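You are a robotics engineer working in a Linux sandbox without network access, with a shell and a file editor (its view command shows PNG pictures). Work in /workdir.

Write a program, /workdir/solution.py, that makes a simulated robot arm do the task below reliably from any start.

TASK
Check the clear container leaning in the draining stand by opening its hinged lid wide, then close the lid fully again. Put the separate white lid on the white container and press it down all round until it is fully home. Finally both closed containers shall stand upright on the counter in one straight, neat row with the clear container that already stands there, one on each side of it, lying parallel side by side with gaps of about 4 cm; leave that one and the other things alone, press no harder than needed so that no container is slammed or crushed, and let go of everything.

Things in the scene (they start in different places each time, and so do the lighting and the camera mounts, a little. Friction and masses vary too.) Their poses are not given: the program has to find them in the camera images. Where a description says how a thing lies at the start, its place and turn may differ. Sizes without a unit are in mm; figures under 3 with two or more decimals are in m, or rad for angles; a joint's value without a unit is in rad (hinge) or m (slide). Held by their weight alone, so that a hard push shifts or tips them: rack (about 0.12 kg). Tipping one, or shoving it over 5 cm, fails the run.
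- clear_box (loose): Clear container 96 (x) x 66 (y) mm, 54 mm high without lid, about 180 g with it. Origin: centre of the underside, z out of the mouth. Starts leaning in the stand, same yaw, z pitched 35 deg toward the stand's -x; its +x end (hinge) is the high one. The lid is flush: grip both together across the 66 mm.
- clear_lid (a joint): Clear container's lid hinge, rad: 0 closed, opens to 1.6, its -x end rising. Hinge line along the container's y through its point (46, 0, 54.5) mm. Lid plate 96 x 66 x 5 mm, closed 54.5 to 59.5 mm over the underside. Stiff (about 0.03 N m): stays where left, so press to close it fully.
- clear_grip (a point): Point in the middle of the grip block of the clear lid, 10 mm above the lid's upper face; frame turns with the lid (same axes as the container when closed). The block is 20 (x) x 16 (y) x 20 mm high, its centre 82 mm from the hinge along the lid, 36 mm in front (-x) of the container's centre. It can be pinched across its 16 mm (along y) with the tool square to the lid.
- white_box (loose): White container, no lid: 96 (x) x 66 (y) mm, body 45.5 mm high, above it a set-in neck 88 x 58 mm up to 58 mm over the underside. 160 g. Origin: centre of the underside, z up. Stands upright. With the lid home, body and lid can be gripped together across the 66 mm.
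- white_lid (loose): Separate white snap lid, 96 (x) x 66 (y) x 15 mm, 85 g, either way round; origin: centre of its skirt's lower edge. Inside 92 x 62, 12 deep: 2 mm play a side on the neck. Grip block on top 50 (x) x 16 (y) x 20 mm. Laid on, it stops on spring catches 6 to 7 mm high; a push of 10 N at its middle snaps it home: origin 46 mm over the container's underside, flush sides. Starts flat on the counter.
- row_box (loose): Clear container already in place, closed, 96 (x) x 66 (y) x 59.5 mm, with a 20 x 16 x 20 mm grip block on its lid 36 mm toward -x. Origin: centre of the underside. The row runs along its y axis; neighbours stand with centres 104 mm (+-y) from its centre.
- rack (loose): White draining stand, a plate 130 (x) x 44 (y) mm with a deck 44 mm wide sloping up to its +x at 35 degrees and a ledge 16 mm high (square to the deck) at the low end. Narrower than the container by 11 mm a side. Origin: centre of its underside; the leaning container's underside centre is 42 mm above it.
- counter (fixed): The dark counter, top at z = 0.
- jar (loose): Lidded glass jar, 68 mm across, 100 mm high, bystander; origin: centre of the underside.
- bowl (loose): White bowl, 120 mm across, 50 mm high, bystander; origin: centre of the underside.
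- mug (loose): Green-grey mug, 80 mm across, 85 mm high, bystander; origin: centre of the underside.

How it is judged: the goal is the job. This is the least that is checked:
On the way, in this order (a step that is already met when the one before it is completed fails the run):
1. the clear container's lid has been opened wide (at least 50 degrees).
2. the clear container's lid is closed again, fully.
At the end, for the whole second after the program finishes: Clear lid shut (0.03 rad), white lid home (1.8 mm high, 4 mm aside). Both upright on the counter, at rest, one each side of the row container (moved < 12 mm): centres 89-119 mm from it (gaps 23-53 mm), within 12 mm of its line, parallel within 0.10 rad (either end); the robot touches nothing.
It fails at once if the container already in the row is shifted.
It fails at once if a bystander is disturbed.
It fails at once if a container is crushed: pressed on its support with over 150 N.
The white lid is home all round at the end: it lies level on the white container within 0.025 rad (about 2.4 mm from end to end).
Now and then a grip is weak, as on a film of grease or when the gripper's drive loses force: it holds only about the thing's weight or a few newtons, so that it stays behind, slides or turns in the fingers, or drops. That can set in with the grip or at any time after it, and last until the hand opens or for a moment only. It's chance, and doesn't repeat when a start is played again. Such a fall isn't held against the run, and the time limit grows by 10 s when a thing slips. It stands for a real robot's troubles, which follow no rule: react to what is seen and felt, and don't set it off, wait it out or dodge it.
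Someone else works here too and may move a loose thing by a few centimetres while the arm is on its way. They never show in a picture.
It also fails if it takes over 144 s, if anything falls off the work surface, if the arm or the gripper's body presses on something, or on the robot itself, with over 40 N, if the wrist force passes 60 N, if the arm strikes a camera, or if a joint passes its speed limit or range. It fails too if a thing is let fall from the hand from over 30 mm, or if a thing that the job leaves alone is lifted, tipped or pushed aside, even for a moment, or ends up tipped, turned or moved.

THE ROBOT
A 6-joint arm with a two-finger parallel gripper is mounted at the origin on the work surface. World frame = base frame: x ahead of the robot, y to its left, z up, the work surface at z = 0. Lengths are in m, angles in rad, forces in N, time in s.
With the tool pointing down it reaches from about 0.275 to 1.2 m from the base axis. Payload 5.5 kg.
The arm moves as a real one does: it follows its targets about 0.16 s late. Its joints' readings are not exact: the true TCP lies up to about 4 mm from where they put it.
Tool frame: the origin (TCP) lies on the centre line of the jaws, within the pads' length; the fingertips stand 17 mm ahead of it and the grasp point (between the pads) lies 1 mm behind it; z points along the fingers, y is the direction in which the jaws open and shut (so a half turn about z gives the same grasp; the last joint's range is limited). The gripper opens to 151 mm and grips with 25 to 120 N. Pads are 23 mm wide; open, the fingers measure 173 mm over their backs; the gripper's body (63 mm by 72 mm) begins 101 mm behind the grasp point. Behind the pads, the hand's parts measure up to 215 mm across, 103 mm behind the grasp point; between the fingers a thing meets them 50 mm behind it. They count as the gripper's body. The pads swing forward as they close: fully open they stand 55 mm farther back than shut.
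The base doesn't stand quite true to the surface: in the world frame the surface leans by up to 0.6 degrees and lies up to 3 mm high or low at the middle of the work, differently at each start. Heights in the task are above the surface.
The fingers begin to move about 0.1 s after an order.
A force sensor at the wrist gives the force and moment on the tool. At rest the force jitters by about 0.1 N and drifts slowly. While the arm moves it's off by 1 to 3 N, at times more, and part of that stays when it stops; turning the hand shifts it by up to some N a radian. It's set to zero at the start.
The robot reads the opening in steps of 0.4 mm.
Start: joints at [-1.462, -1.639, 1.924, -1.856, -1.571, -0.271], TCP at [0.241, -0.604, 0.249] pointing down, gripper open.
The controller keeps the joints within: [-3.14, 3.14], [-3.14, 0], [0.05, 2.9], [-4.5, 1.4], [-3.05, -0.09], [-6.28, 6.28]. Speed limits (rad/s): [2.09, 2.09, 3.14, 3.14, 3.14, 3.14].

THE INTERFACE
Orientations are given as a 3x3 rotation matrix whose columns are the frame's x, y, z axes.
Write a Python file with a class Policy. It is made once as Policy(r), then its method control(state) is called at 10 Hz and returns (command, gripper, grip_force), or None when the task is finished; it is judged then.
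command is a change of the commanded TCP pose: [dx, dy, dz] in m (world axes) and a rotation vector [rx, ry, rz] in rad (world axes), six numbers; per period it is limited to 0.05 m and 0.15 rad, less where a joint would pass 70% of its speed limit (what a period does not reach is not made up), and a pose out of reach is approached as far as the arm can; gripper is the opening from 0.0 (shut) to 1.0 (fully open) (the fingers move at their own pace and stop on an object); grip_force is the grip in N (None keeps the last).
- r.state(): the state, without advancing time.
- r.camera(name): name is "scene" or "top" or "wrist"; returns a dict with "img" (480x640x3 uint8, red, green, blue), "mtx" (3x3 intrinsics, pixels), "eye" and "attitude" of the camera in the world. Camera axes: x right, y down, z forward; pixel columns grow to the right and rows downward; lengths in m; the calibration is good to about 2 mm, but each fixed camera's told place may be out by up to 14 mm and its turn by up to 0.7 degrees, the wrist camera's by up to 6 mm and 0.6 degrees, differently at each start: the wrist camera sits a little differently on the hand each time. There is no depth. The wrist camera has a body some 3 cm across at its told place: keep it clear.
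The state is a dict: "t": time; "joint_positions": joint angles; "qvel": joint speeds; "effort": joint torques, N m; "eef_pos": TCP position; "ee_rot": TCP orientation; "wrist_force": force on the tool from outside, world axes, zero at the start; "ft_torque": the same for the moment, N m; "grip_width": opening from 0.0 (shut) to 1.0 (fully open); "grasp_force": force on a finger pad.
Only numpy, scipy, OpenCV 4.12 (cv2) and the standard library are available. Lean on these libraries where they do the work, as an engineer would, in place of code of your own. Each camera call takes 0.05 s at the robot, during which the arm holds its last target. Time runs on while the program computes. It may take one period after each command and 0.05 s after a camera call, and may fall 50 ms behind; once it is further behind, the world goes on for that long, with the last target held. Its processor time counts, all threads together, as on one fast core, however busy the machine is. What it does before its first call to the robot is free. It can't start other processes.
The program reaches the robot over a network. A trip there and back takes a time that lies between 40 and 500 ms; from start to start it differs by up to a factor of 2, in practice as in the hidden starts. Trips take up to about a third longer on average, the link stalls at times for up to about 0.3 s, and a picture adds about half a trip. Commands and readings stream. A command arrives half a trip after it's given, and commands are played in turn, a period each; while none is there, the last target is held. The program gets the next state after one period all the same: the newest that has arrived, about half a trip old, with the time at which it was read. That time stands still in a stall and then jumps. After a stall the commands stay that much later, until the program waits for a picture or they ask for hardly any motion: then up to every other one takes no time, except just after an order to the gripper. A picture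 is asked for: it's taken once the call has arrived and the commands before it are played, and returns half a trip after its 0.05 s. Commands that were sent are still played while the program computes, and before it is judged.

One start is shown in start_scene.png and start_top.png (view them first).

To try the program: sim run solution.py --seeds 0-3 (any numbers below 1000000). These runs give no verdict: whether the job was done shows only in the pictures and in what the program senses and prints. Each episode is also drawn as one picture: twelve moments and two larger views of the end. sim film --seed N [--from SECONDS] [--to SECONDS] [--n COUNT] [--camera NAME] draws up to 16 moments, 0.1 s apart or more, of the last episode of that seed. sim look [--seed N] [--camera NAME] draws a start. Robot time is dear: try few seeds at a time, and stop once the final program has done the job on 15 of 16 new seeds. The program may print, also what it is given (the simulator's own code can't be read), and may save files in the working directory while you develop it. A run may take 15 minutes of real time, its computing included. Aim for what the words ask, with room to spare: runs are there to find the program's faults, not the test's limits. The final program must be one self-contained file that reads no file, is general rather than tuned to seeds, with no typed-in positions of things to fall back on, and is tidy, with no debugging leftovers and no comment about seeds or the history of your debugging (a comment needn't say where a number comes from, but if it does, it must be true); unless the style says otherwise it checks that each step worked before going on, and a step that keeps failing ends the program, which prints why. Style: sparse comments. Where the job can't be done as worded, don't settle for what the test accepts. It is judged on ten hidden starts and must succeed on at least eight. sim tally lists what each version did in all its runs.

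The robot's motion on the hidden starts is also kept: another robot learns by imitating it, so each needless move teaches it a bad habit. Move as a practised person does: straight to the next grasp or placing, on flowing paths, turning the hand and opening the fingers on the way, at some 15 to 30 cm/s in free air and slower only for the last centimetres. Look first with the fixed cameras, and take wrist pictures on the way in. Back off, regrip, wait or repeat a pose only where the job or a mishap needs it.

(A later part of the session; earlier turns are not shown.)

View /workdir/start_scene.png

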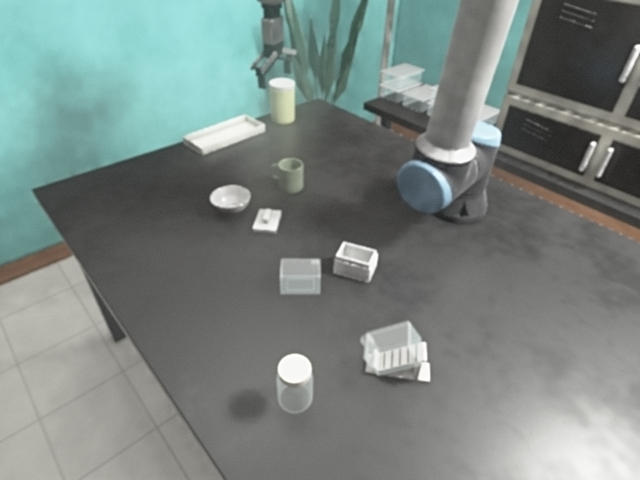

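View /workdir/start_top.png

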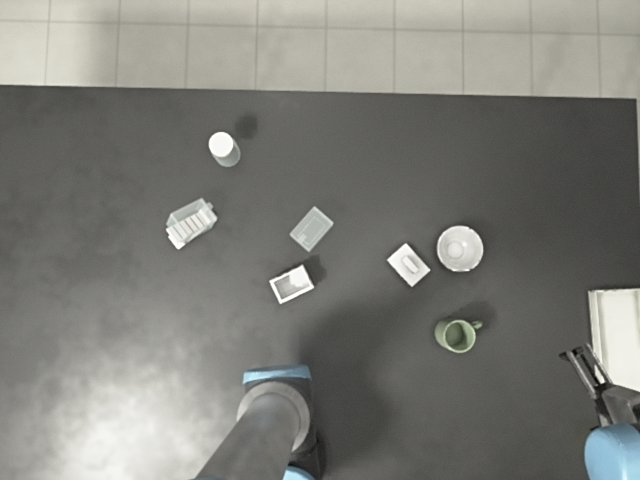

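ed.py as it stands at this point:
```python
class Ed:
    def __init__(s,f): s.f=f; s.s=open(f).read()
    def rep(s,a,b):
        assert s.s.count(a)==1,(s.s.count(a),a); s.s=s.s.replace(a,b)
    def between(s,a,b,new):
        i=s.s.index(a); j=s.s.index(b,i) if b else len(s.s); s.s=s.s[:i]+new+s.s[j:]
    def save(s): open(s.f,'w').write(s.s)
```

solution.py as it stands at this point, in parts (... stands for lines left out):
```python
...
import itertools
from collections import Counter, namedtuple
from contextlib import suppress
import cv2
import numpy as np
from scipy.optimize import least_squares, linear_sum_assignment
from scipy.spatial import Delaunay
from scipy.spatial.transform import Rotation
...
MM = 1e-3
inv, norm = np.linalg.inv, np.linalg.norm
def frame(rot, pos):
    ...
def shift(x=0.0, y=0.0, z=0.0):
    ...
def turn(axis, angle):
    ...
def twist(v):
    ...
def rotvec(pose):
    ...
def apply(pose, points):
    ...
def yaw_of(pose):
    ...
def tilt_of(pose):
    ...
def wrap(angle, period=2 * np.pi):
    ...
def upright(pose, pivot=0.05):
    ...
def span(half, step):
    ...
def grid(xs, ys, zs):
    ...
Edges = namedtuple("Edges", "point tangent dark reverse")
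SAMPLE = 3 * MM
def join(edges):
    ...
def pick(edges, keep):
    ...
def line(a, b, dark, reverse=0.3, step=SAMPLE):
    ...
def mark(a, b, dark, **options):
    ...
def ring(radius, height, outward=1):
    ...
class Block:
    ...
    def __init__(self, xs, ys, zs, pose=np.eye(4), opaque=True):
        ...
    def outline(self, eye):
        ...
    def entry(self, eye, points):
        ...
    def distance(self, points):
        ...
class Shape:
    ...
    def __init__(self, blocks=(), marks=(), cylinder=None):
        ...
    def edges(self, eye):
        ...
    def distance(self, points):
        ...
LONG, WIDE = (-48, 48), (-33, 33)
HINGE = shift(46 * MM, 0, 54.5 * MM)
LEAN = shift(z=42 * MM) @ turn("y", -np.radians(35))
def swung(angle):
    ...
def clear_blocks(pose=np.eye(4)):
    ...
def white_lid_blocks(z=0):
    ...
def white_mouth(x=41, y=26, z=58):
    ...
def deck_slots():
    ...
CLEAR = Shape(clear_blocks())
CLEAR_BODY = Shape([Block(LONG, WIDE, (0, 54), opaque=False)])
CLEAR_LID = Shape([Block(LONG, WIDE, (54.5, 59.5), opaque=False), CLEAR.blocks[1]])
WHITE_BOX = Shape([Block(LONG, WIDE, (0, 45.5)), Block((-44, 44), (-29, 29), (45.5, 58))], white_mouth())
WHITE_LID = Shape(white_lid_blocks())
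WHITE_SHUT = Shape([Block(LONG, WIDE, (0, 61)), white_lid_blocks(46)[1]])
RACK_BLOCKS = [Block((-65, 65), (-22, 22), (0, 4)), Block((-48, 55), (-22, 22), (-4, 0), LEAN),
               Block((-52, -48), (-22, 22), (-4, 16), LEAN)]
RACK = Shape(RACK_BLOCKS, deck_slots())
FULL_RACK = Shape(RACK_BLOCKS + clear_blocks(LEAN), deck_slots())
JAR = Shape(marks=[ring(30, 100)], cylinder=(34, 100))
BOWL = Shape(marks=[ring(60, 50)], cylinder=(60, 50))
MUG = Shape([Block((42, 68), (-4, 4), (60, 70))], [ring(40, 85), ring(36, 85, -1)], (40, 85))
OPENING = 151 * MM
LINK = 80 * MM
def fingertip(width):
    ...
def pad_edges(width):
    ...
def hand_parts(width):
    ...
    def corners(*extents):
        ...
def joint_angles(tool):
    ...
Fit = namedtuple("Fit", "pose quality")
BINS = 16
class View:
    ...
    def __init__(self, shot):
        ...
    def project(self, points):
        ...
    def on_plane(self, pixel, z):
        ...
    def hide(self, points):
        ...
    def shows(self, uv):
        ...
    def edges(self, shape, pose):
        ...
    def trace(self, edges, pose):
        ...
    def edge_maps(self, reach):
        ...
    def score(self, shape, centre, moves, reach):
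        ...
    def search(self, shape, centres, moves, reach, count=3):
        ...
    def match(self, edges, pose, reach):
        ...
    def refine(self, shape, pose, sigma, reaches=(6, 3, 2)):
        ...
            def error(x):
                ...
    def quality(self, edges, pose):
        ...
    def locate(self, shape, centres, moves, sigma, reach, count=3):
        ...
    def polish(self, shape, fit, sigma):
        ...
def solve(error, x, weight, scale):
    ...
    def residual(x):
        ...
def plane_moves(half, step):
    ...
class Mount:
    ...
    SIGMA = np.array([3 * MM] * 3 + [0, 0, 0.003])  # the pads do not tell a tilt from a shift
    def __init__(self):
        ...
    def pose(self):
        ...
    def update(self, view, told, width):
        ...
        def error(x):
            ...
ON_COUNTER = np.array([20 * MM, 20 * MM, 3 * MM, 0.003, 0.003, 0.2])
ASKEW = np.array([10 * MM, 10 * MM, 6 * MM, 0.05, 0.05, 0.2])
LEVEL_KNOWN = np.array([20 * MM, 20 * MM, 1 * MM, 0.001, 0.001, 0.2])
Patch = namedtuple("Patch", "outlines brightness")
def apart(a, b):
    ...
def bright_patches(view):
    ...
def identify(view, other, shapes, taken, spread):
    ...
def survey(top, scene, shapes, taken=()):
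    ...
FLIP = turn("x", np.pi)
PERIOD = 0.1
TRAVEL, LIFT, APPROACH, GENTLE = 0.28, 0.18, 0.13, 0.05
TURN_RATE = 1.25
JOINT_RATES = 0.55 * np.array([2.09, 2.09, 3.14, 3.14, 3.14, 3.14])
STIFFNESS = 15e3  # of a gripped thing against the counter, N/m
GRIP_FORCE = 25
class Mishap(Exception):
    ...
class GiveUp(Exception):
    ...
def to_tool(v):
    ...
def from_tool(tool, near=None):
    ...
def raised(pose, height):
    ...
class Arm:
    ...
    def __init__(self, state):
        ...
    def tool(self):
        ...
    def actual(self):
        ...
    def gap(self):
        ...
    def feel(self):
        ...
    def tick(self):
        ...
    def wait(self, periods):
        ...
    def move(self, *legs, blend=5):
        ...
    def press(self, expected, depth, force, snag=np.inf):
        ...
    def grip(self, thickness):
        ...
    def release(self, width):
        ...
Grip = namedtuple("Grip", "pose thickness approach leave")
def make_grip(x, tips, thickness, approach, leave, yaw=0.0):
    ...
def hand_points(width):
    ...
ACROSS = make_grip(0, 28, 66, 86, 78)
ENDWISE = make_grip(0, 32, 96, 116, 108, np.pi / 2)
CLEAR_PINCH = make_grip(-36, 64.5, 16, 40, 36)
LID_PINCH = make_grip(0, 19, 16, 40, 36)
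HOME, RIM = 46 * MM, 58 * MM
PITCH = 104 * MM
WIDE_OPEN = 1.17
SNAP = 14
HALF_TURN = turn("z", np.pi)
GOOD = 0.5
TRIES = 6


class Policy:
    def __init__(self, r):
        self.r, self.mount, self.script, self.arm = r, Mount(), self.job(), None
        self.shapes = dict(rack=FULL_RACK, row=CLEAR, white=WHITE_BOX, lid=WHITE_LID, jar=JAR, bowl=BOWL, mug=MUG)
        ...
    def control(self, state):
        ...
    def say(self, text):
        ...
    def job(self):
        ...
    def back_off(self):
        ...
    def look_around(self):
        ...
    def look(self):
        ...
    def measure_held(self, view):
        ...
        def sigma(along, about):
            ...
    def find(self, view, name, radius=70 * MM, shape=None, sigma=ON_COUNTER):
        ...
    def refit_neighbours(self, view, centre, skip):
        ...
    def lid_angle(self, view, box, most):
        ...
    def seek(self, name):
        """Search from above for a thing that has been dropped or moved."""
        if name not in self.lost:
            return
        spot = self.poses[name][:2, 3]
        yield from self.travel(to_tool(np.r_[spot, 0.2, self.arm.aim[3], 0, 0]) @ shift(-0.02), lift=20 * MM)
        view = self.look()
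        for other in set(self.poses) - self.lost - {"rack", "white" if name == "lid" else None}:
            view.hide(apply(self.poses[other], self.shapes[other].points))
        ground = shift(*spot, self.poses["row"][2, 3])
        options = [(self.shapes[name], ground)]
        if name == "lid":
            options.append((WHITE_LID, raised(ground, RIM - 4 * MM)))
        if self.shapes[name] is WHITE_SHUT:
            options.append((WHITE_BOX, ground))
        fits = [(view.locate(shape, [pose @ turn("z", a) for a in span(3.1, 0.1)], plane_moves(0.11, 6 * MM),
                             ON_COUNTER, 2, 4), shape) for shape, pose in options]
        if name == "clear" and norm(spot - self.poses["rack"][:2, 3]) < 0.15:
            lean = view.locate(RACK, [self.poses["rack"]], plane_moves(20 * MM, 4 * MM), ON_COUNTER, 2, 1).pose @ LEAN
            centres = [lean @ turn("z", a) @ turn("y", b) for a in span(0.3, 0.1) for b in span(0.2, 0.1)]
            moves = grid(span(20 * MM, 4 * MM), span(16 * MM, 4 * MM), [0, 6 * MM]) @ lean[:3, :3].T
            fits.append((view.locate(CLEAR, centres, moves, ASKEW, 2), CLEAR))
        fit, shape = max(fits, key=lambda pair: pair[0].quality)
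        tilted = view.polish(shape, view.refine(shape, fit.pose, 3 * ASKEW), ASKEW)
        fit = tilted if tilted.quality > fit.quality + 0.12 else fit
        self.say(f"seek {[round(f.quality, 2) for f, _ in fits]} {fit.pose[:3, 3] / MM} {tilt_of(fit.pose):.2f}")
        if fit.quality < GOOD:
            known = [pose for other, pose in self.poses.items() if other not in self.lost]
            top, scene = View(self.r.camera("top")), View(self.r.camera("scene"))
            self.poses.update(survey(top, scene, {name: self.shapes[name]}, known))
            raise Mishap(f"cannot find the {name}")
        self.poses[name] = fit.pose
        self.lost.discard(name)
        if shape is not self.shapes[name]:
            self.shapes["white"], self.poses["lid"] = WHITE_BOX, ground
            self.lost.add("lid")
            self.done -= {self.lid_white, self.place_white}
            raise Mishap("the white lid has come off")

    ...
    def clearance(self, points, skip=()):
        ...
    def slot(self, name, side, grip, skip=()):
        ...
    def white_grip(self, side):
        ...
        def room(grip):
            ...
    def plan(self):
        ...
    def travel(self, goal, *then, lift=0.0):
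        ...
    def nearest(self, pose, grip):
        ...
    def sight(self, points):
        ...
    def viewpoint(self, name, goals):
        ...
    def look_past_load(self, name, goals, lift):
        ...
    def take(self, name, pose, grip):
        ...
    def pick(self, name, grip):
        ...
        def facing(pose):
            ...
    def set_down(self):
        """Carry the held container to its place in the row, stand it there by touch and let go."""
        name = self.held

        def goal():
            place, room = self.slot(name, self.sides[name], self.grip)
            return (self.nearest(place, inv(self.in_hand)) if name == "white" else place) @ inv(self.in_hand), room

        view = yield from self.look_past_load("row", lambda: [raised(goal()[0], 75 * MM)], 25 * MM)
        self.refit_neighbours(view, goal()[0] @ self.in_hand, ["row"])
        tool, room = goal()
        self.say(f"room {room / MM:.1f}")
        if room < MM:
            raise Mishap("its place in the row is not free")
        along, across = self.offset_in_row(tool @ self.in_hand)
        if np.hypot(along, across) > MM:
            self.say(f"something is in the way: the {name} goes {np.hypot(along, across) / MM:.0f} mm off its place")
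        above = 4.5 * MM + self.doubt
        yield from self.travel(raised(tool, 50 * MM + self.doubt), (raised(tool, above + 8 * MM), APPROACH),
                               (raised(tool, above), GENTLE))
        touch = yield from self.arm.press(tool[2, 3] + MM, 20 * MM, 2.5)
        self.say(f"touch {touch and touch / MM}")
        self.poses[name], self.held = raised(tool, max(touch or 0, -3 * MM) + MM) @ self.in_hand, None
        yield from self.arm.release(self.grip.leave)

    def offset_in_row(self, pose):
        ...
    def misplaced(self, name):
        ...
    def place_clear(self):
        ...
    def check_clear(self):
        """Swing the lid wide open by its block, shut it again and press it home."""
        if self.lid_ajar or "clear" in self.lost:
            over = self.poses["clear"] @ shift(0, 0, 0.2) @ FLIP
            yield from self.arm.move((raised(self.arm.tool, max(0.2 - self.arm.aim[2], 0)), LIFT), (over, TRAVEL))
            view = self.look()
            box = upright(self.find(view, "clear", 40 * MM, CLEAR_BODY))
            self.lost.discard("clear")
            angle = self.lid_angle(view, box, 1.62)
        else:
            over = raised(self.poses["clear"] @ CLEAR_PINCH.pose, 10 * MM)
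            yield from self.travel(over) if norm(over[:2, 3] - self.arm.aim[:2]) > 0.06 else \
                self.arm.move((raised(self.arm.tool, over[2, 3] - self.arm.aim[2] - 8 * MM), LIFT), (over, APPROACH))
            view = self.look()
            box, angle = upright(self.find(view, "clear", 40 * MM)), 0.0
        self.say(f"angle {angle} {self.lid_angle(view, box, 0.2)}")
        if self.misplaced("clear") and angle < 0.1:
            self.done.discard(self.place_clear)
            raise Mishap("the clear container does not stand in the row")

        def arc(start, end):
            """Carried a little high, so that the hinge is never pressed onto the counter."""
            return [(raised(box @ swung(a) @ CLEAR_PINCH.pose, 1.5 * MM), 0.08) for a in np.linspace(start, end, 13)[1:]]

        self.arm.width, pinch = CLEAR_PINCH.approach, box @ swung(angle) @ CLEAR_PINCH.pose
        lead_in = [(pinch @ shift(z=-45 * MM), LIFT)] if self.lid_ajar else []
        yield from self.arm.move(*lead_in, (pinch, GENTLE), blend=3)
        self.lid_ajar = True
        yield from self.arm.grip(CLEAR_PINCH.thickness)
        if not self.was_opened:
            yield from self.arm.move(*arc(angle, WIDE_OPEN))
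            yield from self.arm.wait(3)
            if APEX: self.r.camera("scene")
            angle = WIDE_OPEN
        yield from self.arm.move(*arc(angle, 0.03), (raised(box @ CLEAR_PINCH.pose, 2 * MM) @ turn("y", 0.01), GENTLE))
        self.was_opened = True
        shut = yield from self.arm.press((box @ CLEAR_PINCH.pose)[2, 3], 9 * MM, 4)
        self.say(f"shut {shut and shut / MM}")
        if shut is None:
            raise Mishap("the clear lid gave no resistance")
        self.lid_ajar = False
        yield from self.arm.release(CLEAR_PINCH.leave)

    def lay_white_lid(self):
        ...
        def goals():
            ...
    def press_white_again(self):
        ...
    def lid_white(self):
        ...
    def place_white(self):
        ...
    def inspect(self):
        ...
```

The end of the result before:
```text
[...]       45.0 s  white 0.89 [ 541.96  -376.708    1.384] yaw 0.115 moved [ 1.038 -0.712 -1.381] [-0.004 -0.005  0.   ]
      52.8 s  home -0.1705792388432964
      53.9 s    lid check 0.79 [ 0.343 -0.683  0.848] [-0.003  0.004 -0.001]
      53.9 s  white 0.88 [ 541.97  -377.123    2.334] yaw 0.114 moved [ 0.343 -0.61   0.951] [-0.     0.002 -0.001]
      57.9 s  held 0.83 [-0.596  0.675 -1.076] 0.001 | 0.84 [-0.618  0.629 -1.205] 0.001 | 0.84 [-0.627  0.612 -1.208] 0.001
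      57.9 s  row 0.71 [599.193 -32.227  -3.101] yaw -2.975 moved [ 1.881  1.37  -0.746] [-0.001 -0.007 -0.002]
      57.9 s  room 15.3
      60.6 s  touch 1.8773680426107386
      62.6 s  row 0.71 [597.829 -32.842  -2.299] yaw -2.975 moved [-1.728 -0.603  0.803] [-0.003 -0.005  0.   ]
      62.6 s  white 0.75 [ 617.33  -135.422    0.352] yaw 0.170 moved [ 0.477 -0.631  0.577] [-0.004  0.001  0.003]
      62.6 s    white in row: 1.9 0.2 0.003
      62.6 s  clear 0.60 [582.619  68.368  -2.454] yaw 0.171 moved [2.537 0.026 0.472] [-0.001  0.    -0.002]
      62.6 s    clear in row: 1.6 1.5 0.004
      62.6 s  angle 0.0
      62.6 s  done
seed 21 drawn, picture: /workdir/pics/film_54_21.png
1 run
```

```bash
cd /workdir && python3 - <<'P'
from ed import Ed
e=Ed('p2_task.py')
e.between('''            yield from self.travel(over) if norm(''','''            view = self.look()
            box, angle =''','''            if norm(over[:2, 3] - self.arm.aim[:2]) > 0.06:
                yield from self.travel(over)
            else:
                rise = over[2, 3] - self.arm.aim[2] - 8 * MM
                yield from self.arm.move((raised(self.arm.tool, rise), LIFT), (over, APPROACH))
''')
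e.rep('''            return [(raised(box @ swung(a) @ CLEAR_PINCH.pose, 1.5 * MM), 0.08) for a in np.linspace(start, end, 13)[1:]]''',
'''            angles = np.linspace(start, end, 13)[1:]
            return [(raised(box @ swung(a) @ CLEAR_PINCH.pose, 1.5 * MM), 0.08) for a in angles]''')
e.rep('''        along, across = self.offset_in_row(tool @ self.in_hand)
        if np.hypot(along, across) > MM:
            self.say(f"something is in the way: the {name} goes {np.hypot(along, across) / MM:.0f} mm off its place")
''','''        nudge = norm(self.offset_in_row(tool @ self.in_hand))
        if nudge > MM:
            self.say(f"something is in the way: the {name} container goes {nudge / MM:.0f} mm off its place")
''')
e.rep('SNAP = 14\n','SNAP = 14  # N\n')
e.rep('GOOD = 0.5\n','GOOD = 0.5  # least quality of a fit that is believed\n')
e.save()
P
cat p1_vision.py p2_task.py | grep -v "^ *#D " > solution.py
awk 'length>120{print FNR": "length}' solution.py; python3 -m pyflakes solution.py 2>&1 | head
python3 - <<'P'
import ast,re,collections
s=open('/workdir/solution.py').read(); t=ast.parse(s)
names=set()
for n in ast.walk(t):
    if isinstance(n,(ast.FunctionDef,ast.ClassDef)): names.add(n.name)
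    if isinstance(n,ast.Name) and isinstance(n.ctx,ast.Store): names.add(n.id)
    if isinstance(n,ast.Attribute) and isinstance(n.ctx,ast.Store): names.add(n.attr)
    if isinstance(n,ast.alias): names.add(n.asname or n.name)
print([n for n in names if len(re.findall(r'\b'+n+r'\b',s))<2]); print(len(s.splitlines()))
P
grep -n "#" solution.py | grep -v -- "-----"; sed -n '/def check_clear/,/def lay_white/p' solution.py
```

```text
['Policy', 'control']
1192
78:# Edge samples: place, tangent, direction toward the darker side, and the weight of a contrast
79:# with the opposite sign.
424:    SIGMA = np.array([3 * MM] * 3 + [0, 0, 0.003])  # the pads do not tell a tilt from a shift
459:# Outlines are rough poses of one patch, as seen at different thresholds.
538:STIFFNESS = 15e3  # of a gripped thing against the counter, N/m
575:        self.holding = None  # thickness of what is gripped
576:        self.last_hold = None  # tool pose when it was last felt
577:        self.squeeze = None  # pad force when it was last seen
578:        self.rest = None  # vertical force with the arm standing still
674:# The tool's pose in a thing's frame, and the openings when holding, coming in and letting go.
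697:SNAP = 14  # N
699:GOOD = 0.5  # least quality of a fit that is believed
708:        self.exact = set()  # things the wrist camera has located
709:        self.lost = set()  # things that must be searched for
711:        self.sides = {}  # direction from the row container to each place
757:            if self.held == "white":  # a fall may have jolted its lid up
906:        if place[:2, 0] @ place[:2, 3] < 0:  # the arm swings the lid best with the hinge at the far end
1169:            if grip is ACROSS and self.arm.width == grip.approach and norm(offset) < 0.1:  # still astride its lid
    def check_clear(self):
        """Swing the lid wide open by its block, shut it again and press it home."""
        if self.lid_ajar or "clear" in self.lost:
            over = self.poses["clear"] @ shift(0, 0, 0.2) @ FLIP
            yield from self.arm.move((raised(self.arm.tool, max(0.2 - self.arm.aim[2], 0)), LIFT), (over, TRAVEL))
            view = self.look()
            box = upright(self.find(view, "clear", 40 * MM, CLEAR_BODY))
            self.lost.discard("clear")
            angle = self.lid_angle(view, box, 1.62)
        else:
            over = raised(self.poses["clear"] @ CLEAR_PINCH.pose, 10 * MM)
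            if norm(over[:2, 3] - self.arm.aim[:2]) > 0.06:
                yield from self.travel(over)
            else:
                rise = over[2, 3] - self.arm.aim[2] - 8 * MM
                yield from self.arm.move((raised(self.arm.tool, rise), LIFT), (over, APPROACH))
            view = self.look()
            box, angle = upright(self.find(view, "clear", 40 * MM)), 0.0
        if self.misplaced("clear") and angle < 0.1:
            self.done.discard(self.place_clear)
            raise Mishap("the clear container does not stand in the row")

        def arc(start, end):
            """Carried a little high, so that the hinge is never pressed onto the counter."""
            angles = np.linspace(start, end, 13)[1:]
            return [(raised(box @ swung(a) @ CLEAR_PINCH.pose, 1.5 * MM), 0.08) for a in angles]

        self.arm.width, pinch = CLEAR_PINCH.approach, box @ swung(angle) @ CLEAR_PINCH.pose
        lead_in = [(pinch @ shift(z=-45 * MM), LIFT)] if self.lid_ajar else []
        yield from self.arm.move(*lead_in, (pinch, GENTLE), blend=3)
        self.lid_ajar = True
        yield from self.arm.grip(CLEAR_PINCH.thickness)
        if not self.was_opened:
            yield from self.arm.move(*arc(angle, WIDE_OPEN))
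            yield from self.arm.wait(3)
            angle = WIDE_OPEN
        yield from self.arm.move(*arc(angle, 0.03), (raised(box @ CLEAR_PINCH.pose, 2 * MM) @ turn("y", 0.01), GENTLE))
        self.was_opened = True
        shut = yield from self.arm.press((box @ CLEAR_PINCH.pose)[2, 3], 9 * MM, 4)
        if shut is None:
            raise Mishap("the clear lid gave no resistance")
        self.lid_ajar = False
        yield from self.arm.release(CLEAR_PINCH.leave)

    def lay_white_lid(self):
```

```bash
cd /workdir && sim run solution.py --seeds 300-303
```

```text
seed 300: ran (47.74 s, 1.68 s of it while the program computed)
  peaks (forces smoothed over 0.04 s; joint_speed as a share of its limit): {'wrist_N': 20.28, 'joint_speed': 0.47}; upsets: ['white_box was moved 15 mm at 4.2 s']
  printed:
      46.0 s  done
seed 301: ran (51.23 s, 1.93 s of it while the program computed)
  peaks (forces smoothed over 0.04 s; joint_speed as a share of its limit): {'wrist_N': 19.13, 'joint_speed': 0.53}; upsets: ['white_box was moved 23 mm at 5.0 s']
  printed:
      49.6 s  done
seed 302: ran (55.36 s, 2.88 s of it while the program computed)
  peaks (forces smoothed over 0.04 s; joint_speed as a share of its limit): {'wrist_N': 20.22, 'joint_speed': 0.53}; upsets: ['white_box was moved 35 mm at 4.8 s']
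  printed:
      29.8 s  lid_white: it slipped out of the fingers
      53.7 s  done
seed 303: ran (53.93 s, 1.68 s of it while the program computed)
  peaks (forces smoothed over 0.04 s; joint_speed as a share of its limit): {'wrist_N': 20.06, 'joint_speed': 0.52}
  printed:
      52.2 s  done
seed 300 drawn, picture: /workdir/pics/film_58_300.png
seed 301 drawn, picture: /workdir/pics/film_58_301.png
seed 302 drawn, picture: /workdir/pics/film_58_302.png
seed 303 drawn, picture: /workdir/pics/film_58_303.png
4 run
```

View /workdir/pics/film_58_302.png

View /workdir/pics/film_58_300.png

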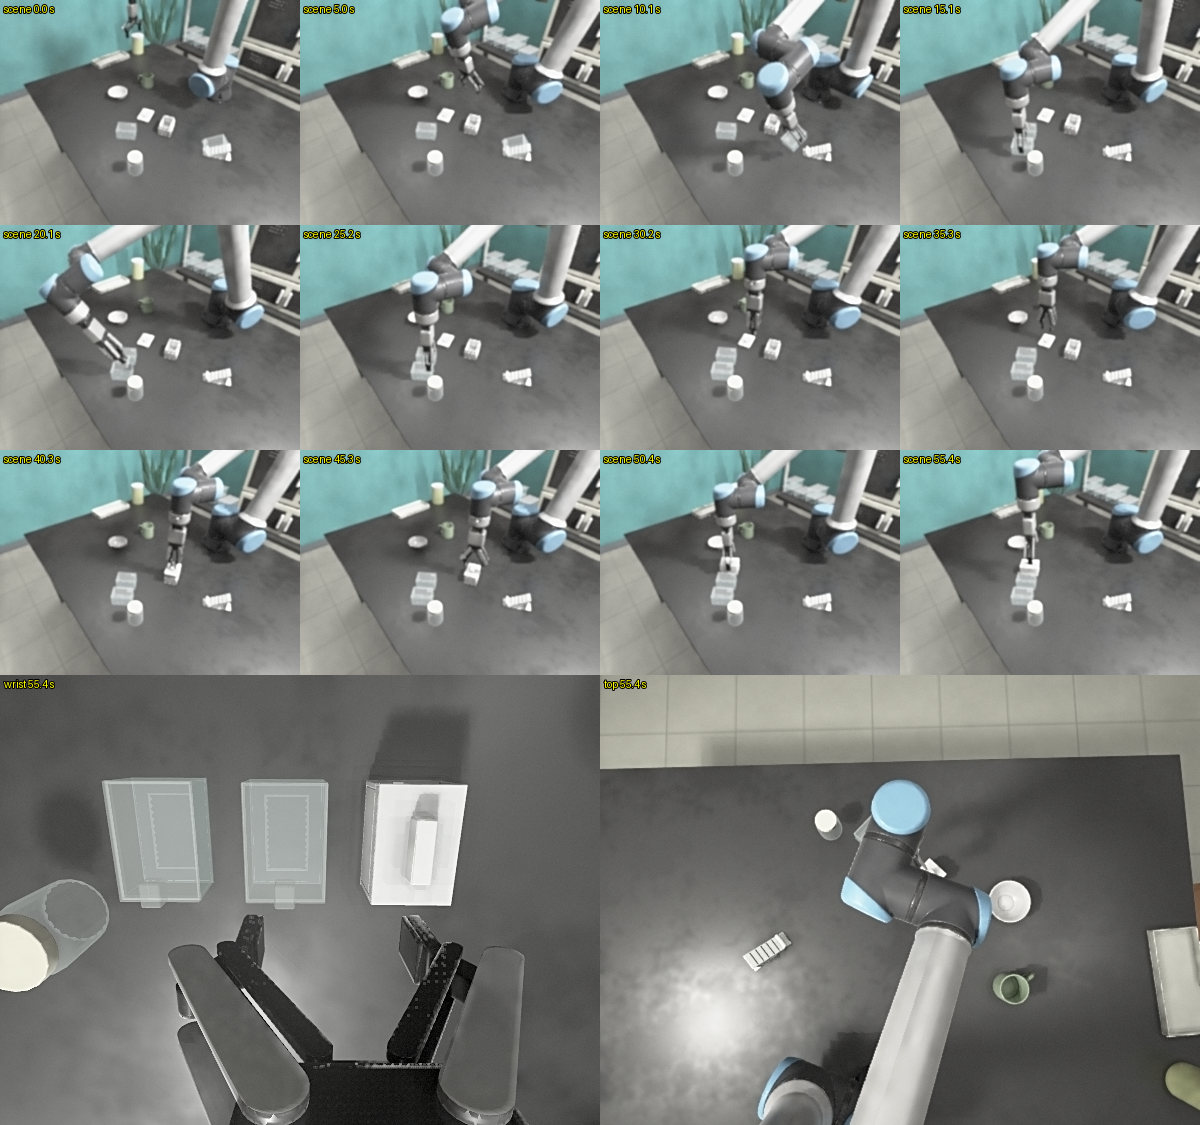

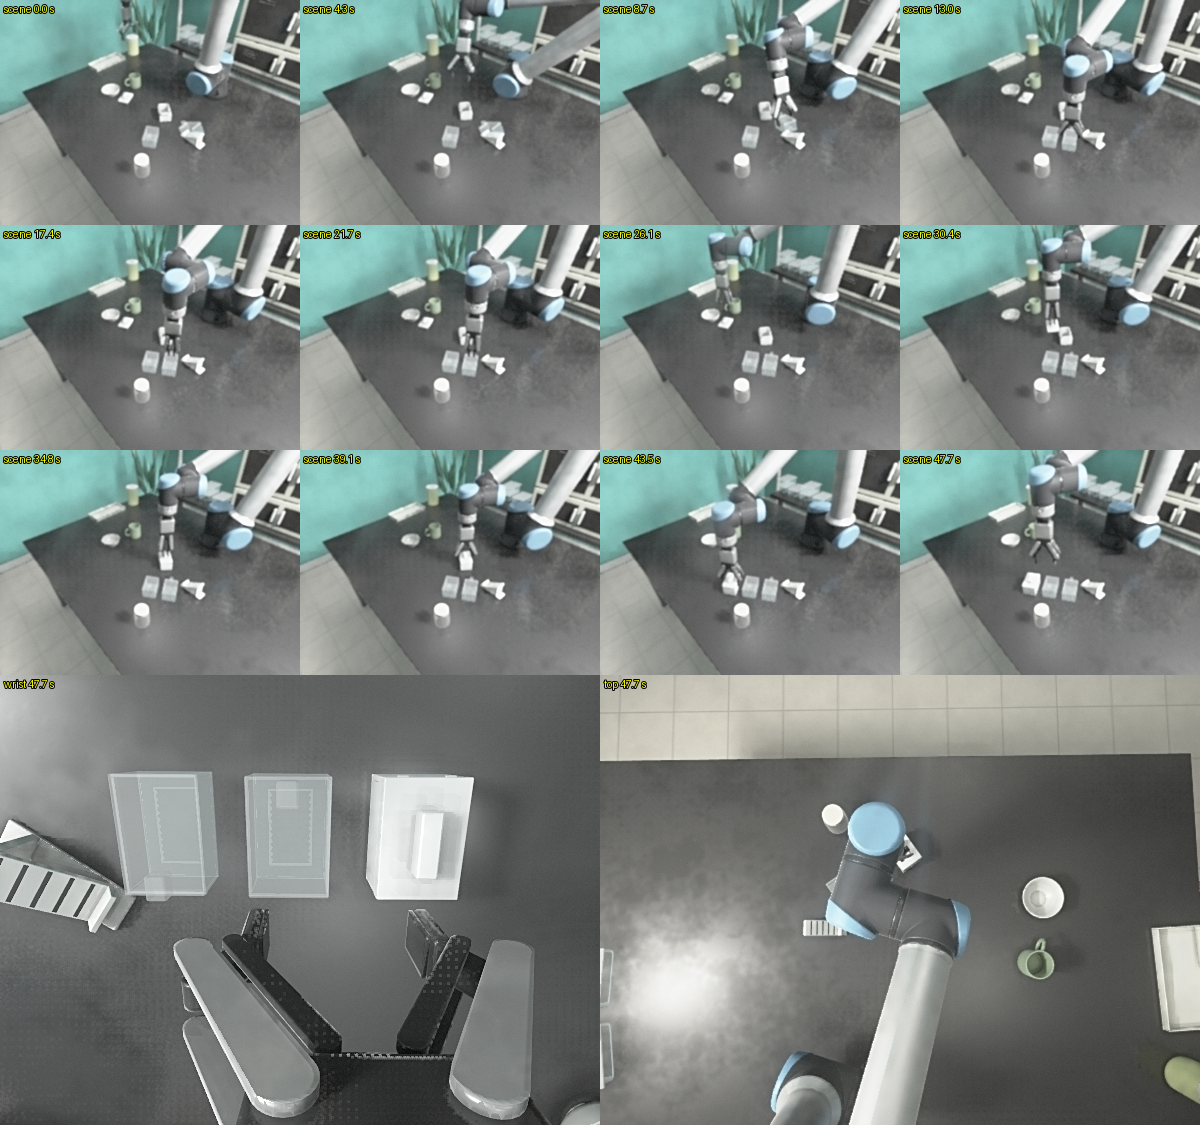

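```bash
cd /workdir && sim run solution.py --seeds 304-309
```

```text
seed 304: ran (50.23 s, 1.92 s of it while the program computed)
  peaks (forces smoothed over 0.04 s; joint_speed as a share of its limit): {'wrist_N': 18.35, 'joint_speed': 0.53}
  printed:
      48.6 s  done
seed 305: ran (53.73 s, 1.85 s of it while the program computed)
  peaks (forces smoothed over 0.04 s; joint_speed as a share of its limit): {'wrist_N': 17.93, 'joint_speed': 0.52}; upsets: ['white_box was moved 32 mm at 4.9 s']
  printed:
      52.0 s  done
seed 306: ran (58.58 s, 2.08 s of it while the program computed)
  peaks (forces smoothed over 0.04 s; joint_speed as a share of its limit): {'wrist_N': 18.4, 'joint_speed': 0.53}; upsets: ['white_box was moved 31 mm at 4.3 s']
  printed:
      56.8 s  done
seed 307: ran (47.87 s, 1.99 s of it while the program computed)
  peaks (forces smoothed over 0.04 s; joint_speed as a share of its limit): {'wrist_N': 20.1, 'joint_speed': 0.45}
  printed:
      46.3 s  done
seed 308: ran (68.26 s, 2.02 s of it while the program computed)
  peaks (forces smoothed over 0.04 s; joint_speed as a share of its limit): {'wrist_N': 19.63, 'joint_speed': 0.5}; upsets: ['white_box was moved 21 mm at 4.2 s']
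  printed:
      41.8 s  lid_white: the white lid is caught on the rim
      66.5 s  done
seed 309: ran (50.38 s, 1.97 s of it while the program computed)
  peaks (forces smoothed over 0.04 s; joint_speed as a share of its limit): {'wrist_N': 18.92, 'joint_speed': 0.51}
  printed:
      48.7 s  done
seed 304 drawn, picture: /workdir/pics/film_64_304.png
seed 305 drawn, picture: /workdir/pics/film_64_305.png
seed 306 drawn, picture: /workdir/pics/film_64_306.png
seed 307 drawn, picture: /workdir/pics/film_64_307.png
seed 308 drawn, picture: /workdir/pics/film_64_308.png
seed 309 drawn, picture: /workdir/pics/film_64_309.png
6 run
```

```bash
cd /workdir && sim film --seed 308 --from 33 --to 48 --n 16 --camera wrist; python3 - <<'P'
import cv2,numpy as np
I=[cv2.resize(cv2.imread(f'/workdir/pics/film_{k}_{s}.png')[675:,:600],None,fx=.75,fy=.75) for k,s in [(58,301),(58,303)]+[(64,s) for s in range(304,310)]]
I.append(I[0]*0)
cv2.imwrite('/workdir/m.png',np.vstack([np.hstack(I[i:i+3]) for i in (0,3,6)]))
P
```

View /workdir/m.png

```text
picture: /workdir/pics/part_2_308.png
```

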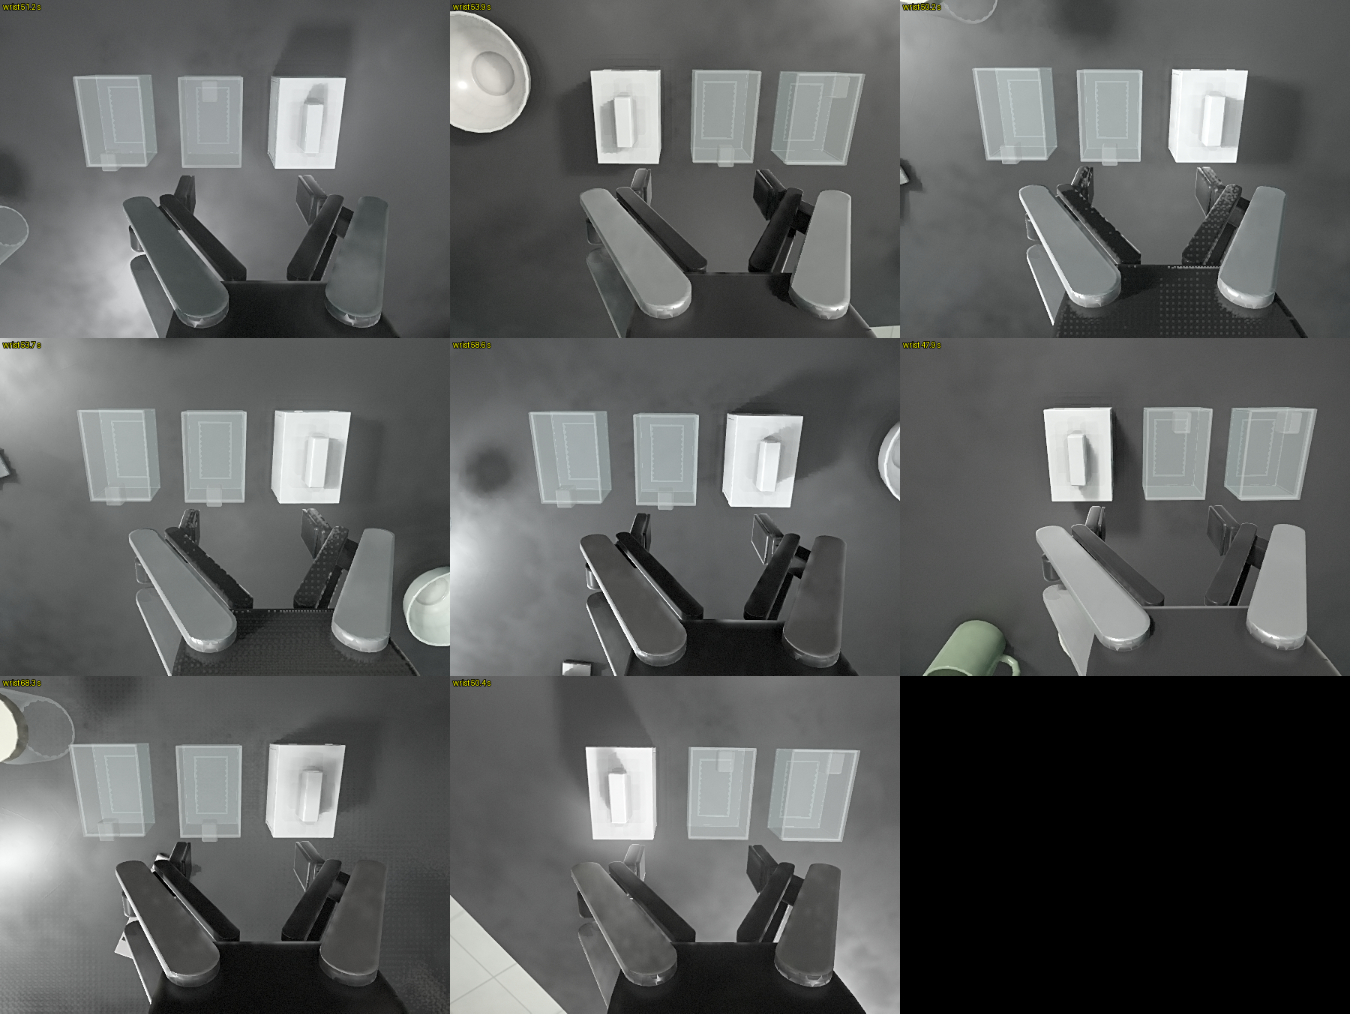

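View /workdir/pics/part_2_308.png

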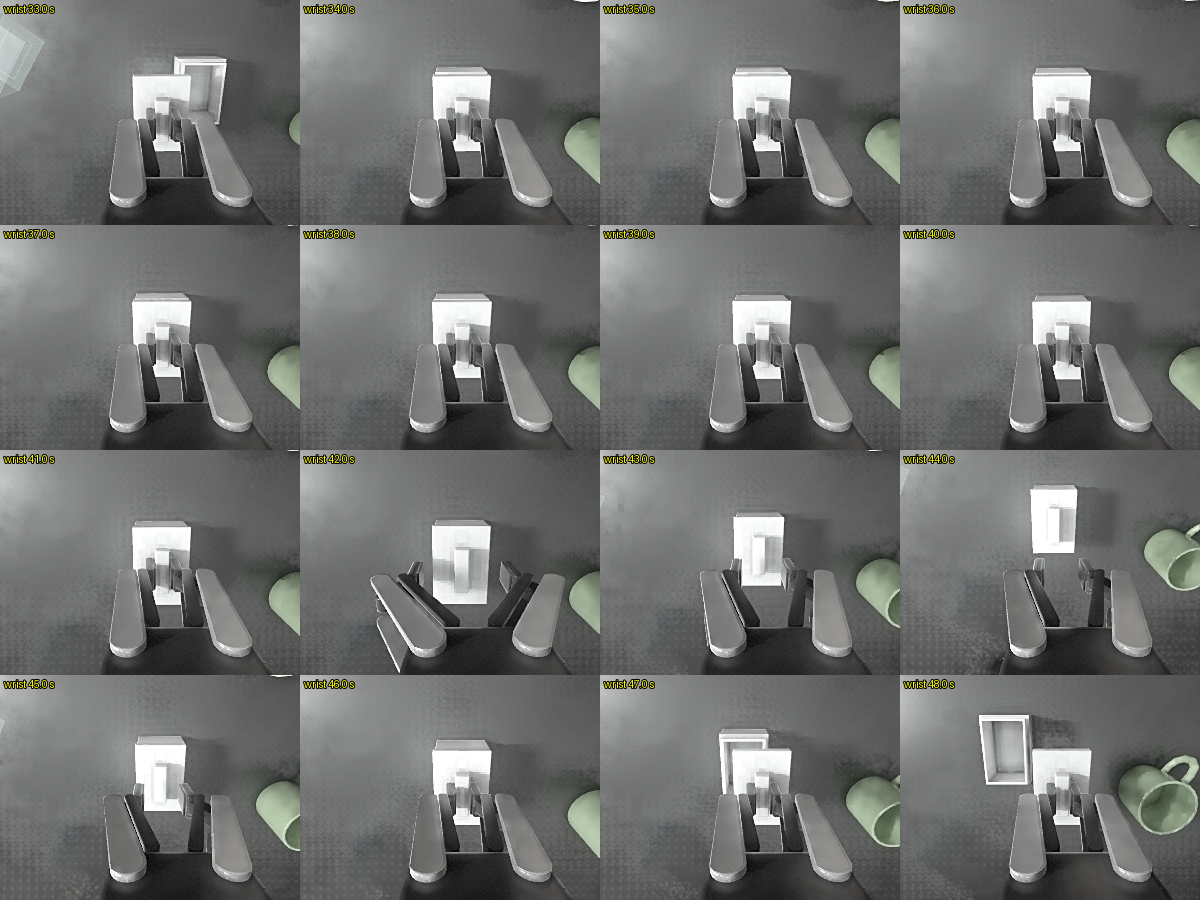

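```bash
cd /workdir && sim run solution.py --seeds 310-315; sim tally | tail -8
```

```text
seed 310: ran (50.58 s, 1.77 s of it while the program computed)
  peaks (forces smoothed over 0.04 s; joint_speed as a share of its limit): {'wrist_N': 16.16, 'joint_speed': 0.54}
  printed:
      49.0 s  done
seed 311: ran (52.25 s, 2.18 s of it while the program computed)
  peaks (forces smoothed over 0.04 s; joint_speed as a share of its limit): {'wrist_N': 18.75, 'joint_speed': 0.48}
  printed:
      50.6 s  done
seed 312: ran (51.55 s, 1.99 s of it while the program computed)
  peaks (forces smoothed over 0.04 s; joint_speed as a share of its limit): {'wrist_N': 18.74, 'joint_speed': 0.4}; upsets: ['white_box was moved 31 mm at 10.3 s']
  printed:
      49.9 s  done
seed 313: ran (51.49 s, 1.88 s of it while the program computed)
  peaks (forces smoothed over 0.04 s; joint_speed as a share of its limit): {'wrist_N': 17.86, 'joint_speed': 0.5}; upsets: ['white_box was moved 16 mm at 4.4 s']
  printed:
      49.8 s  done
seed 314: ran (53.28 s, 1.92 s of it while the program computed)
  peaks (forces smoothed over 0.04 s; joint_speed as a share of its limit): {'wrist_N': 17.93, 'joint_speed': 0.55}; upsets: ['white_box was moved 18 mm at 5.0 s']
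  printed:
      51.6 s  done
seed 315: ran (47.47 s, 2.06 s of it while the program computed)
  peaks (forces smoothed over 0.04 s; joint_speed as a share of its limit): {'wrist_N': 20.14, 'joint_speed': 0.5}
  printed:
      45.8 s  done
seed 310 drawn, picture: /workdir/pics/film_70_310.png
seed 311 drawn, picture: /workdir/pics/film_70_311.png
seed 312 drawn, picture: /workdir/pics/film_70_312.png
seed 313 drawn, picture: /workdir/pics/film_70_313.png
seed 314 drawn, picture: /workdir/pics/film_70_314.png
seed 315 drawn, picture: /workdir/pics/film_70_315.png
6 run
version 10, dev_125.py: 1 runs, on seeds 125; peak wrist force 24 N, highest fall 0 mm, largest shift of a thing to be left alone 0 mm
version 11, dev_13.py: 1 runs, on seeds 13; peak wrist force 19 N, highest fall 48 mm, largest shift of a thing to be left alone 0 mm
version 12, dev.py: 1 runs, on seeds 74; peak wrist force 0 N, highest fall 0 mm, largest shift of a thing to be left alone 0 mm
version 13, dev.py: 1 runs, on seeds 74; peak wrist force 19 N, highest fall 0 mm, largest shift of a thing to be left alone 0 mm
version 14, dev_16.py: 1 runs, on seeds 16; peak wrist force 18 N, highest fall 27 mm, largest shift of a thing to be left alone 0 mm
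version 15, dev_a.py: 1 runs, on seeds 20; peak wrist force 20 N, highest fall 0 mm, largest shift of a thing to be left alone 0 mm
version 16, dev_b.py: 1 runs, on seeds 21; peak wrist force 23 N, highest fall 0 mm, largest shift of a thing to be left alone 0 mm
version 17, solution.py as it stands: 16 runs, on seeds 300-315; peak wrist force 20 N, highest fall 1 mm, largest shift of a thing to be left alone 0 mm
```

```bash
cd /workdir && python3 - <<'P'
import cv2,numpy as np
I=[cv2.resize(cv2.imread(f'/workdir/pics/film_70_{s}.png')[675:,:600],None,fx=.75,fy=.75) for s in range(310,316)]
cv2.imwrite('/workdir/m.png',np.vstack([np.hstack(I[i:i+3]) for i in (0,3)]))
P
sim film --seed 314 --from 18 --to 27 --n 12 --camera scene; grep -nE "seed|#D|open\(|pickle" solution.py
```

View /workdir/m.png

```text
picture: /workdir/pics/part_3_314.png
```

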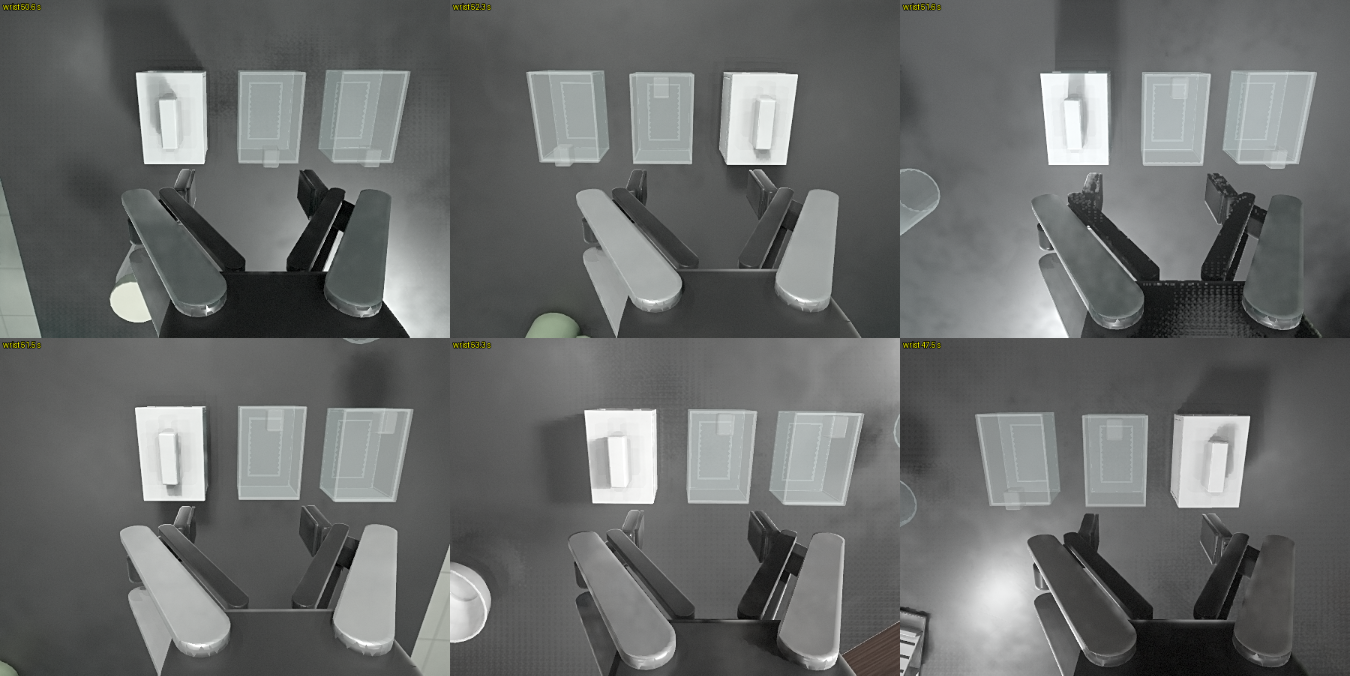

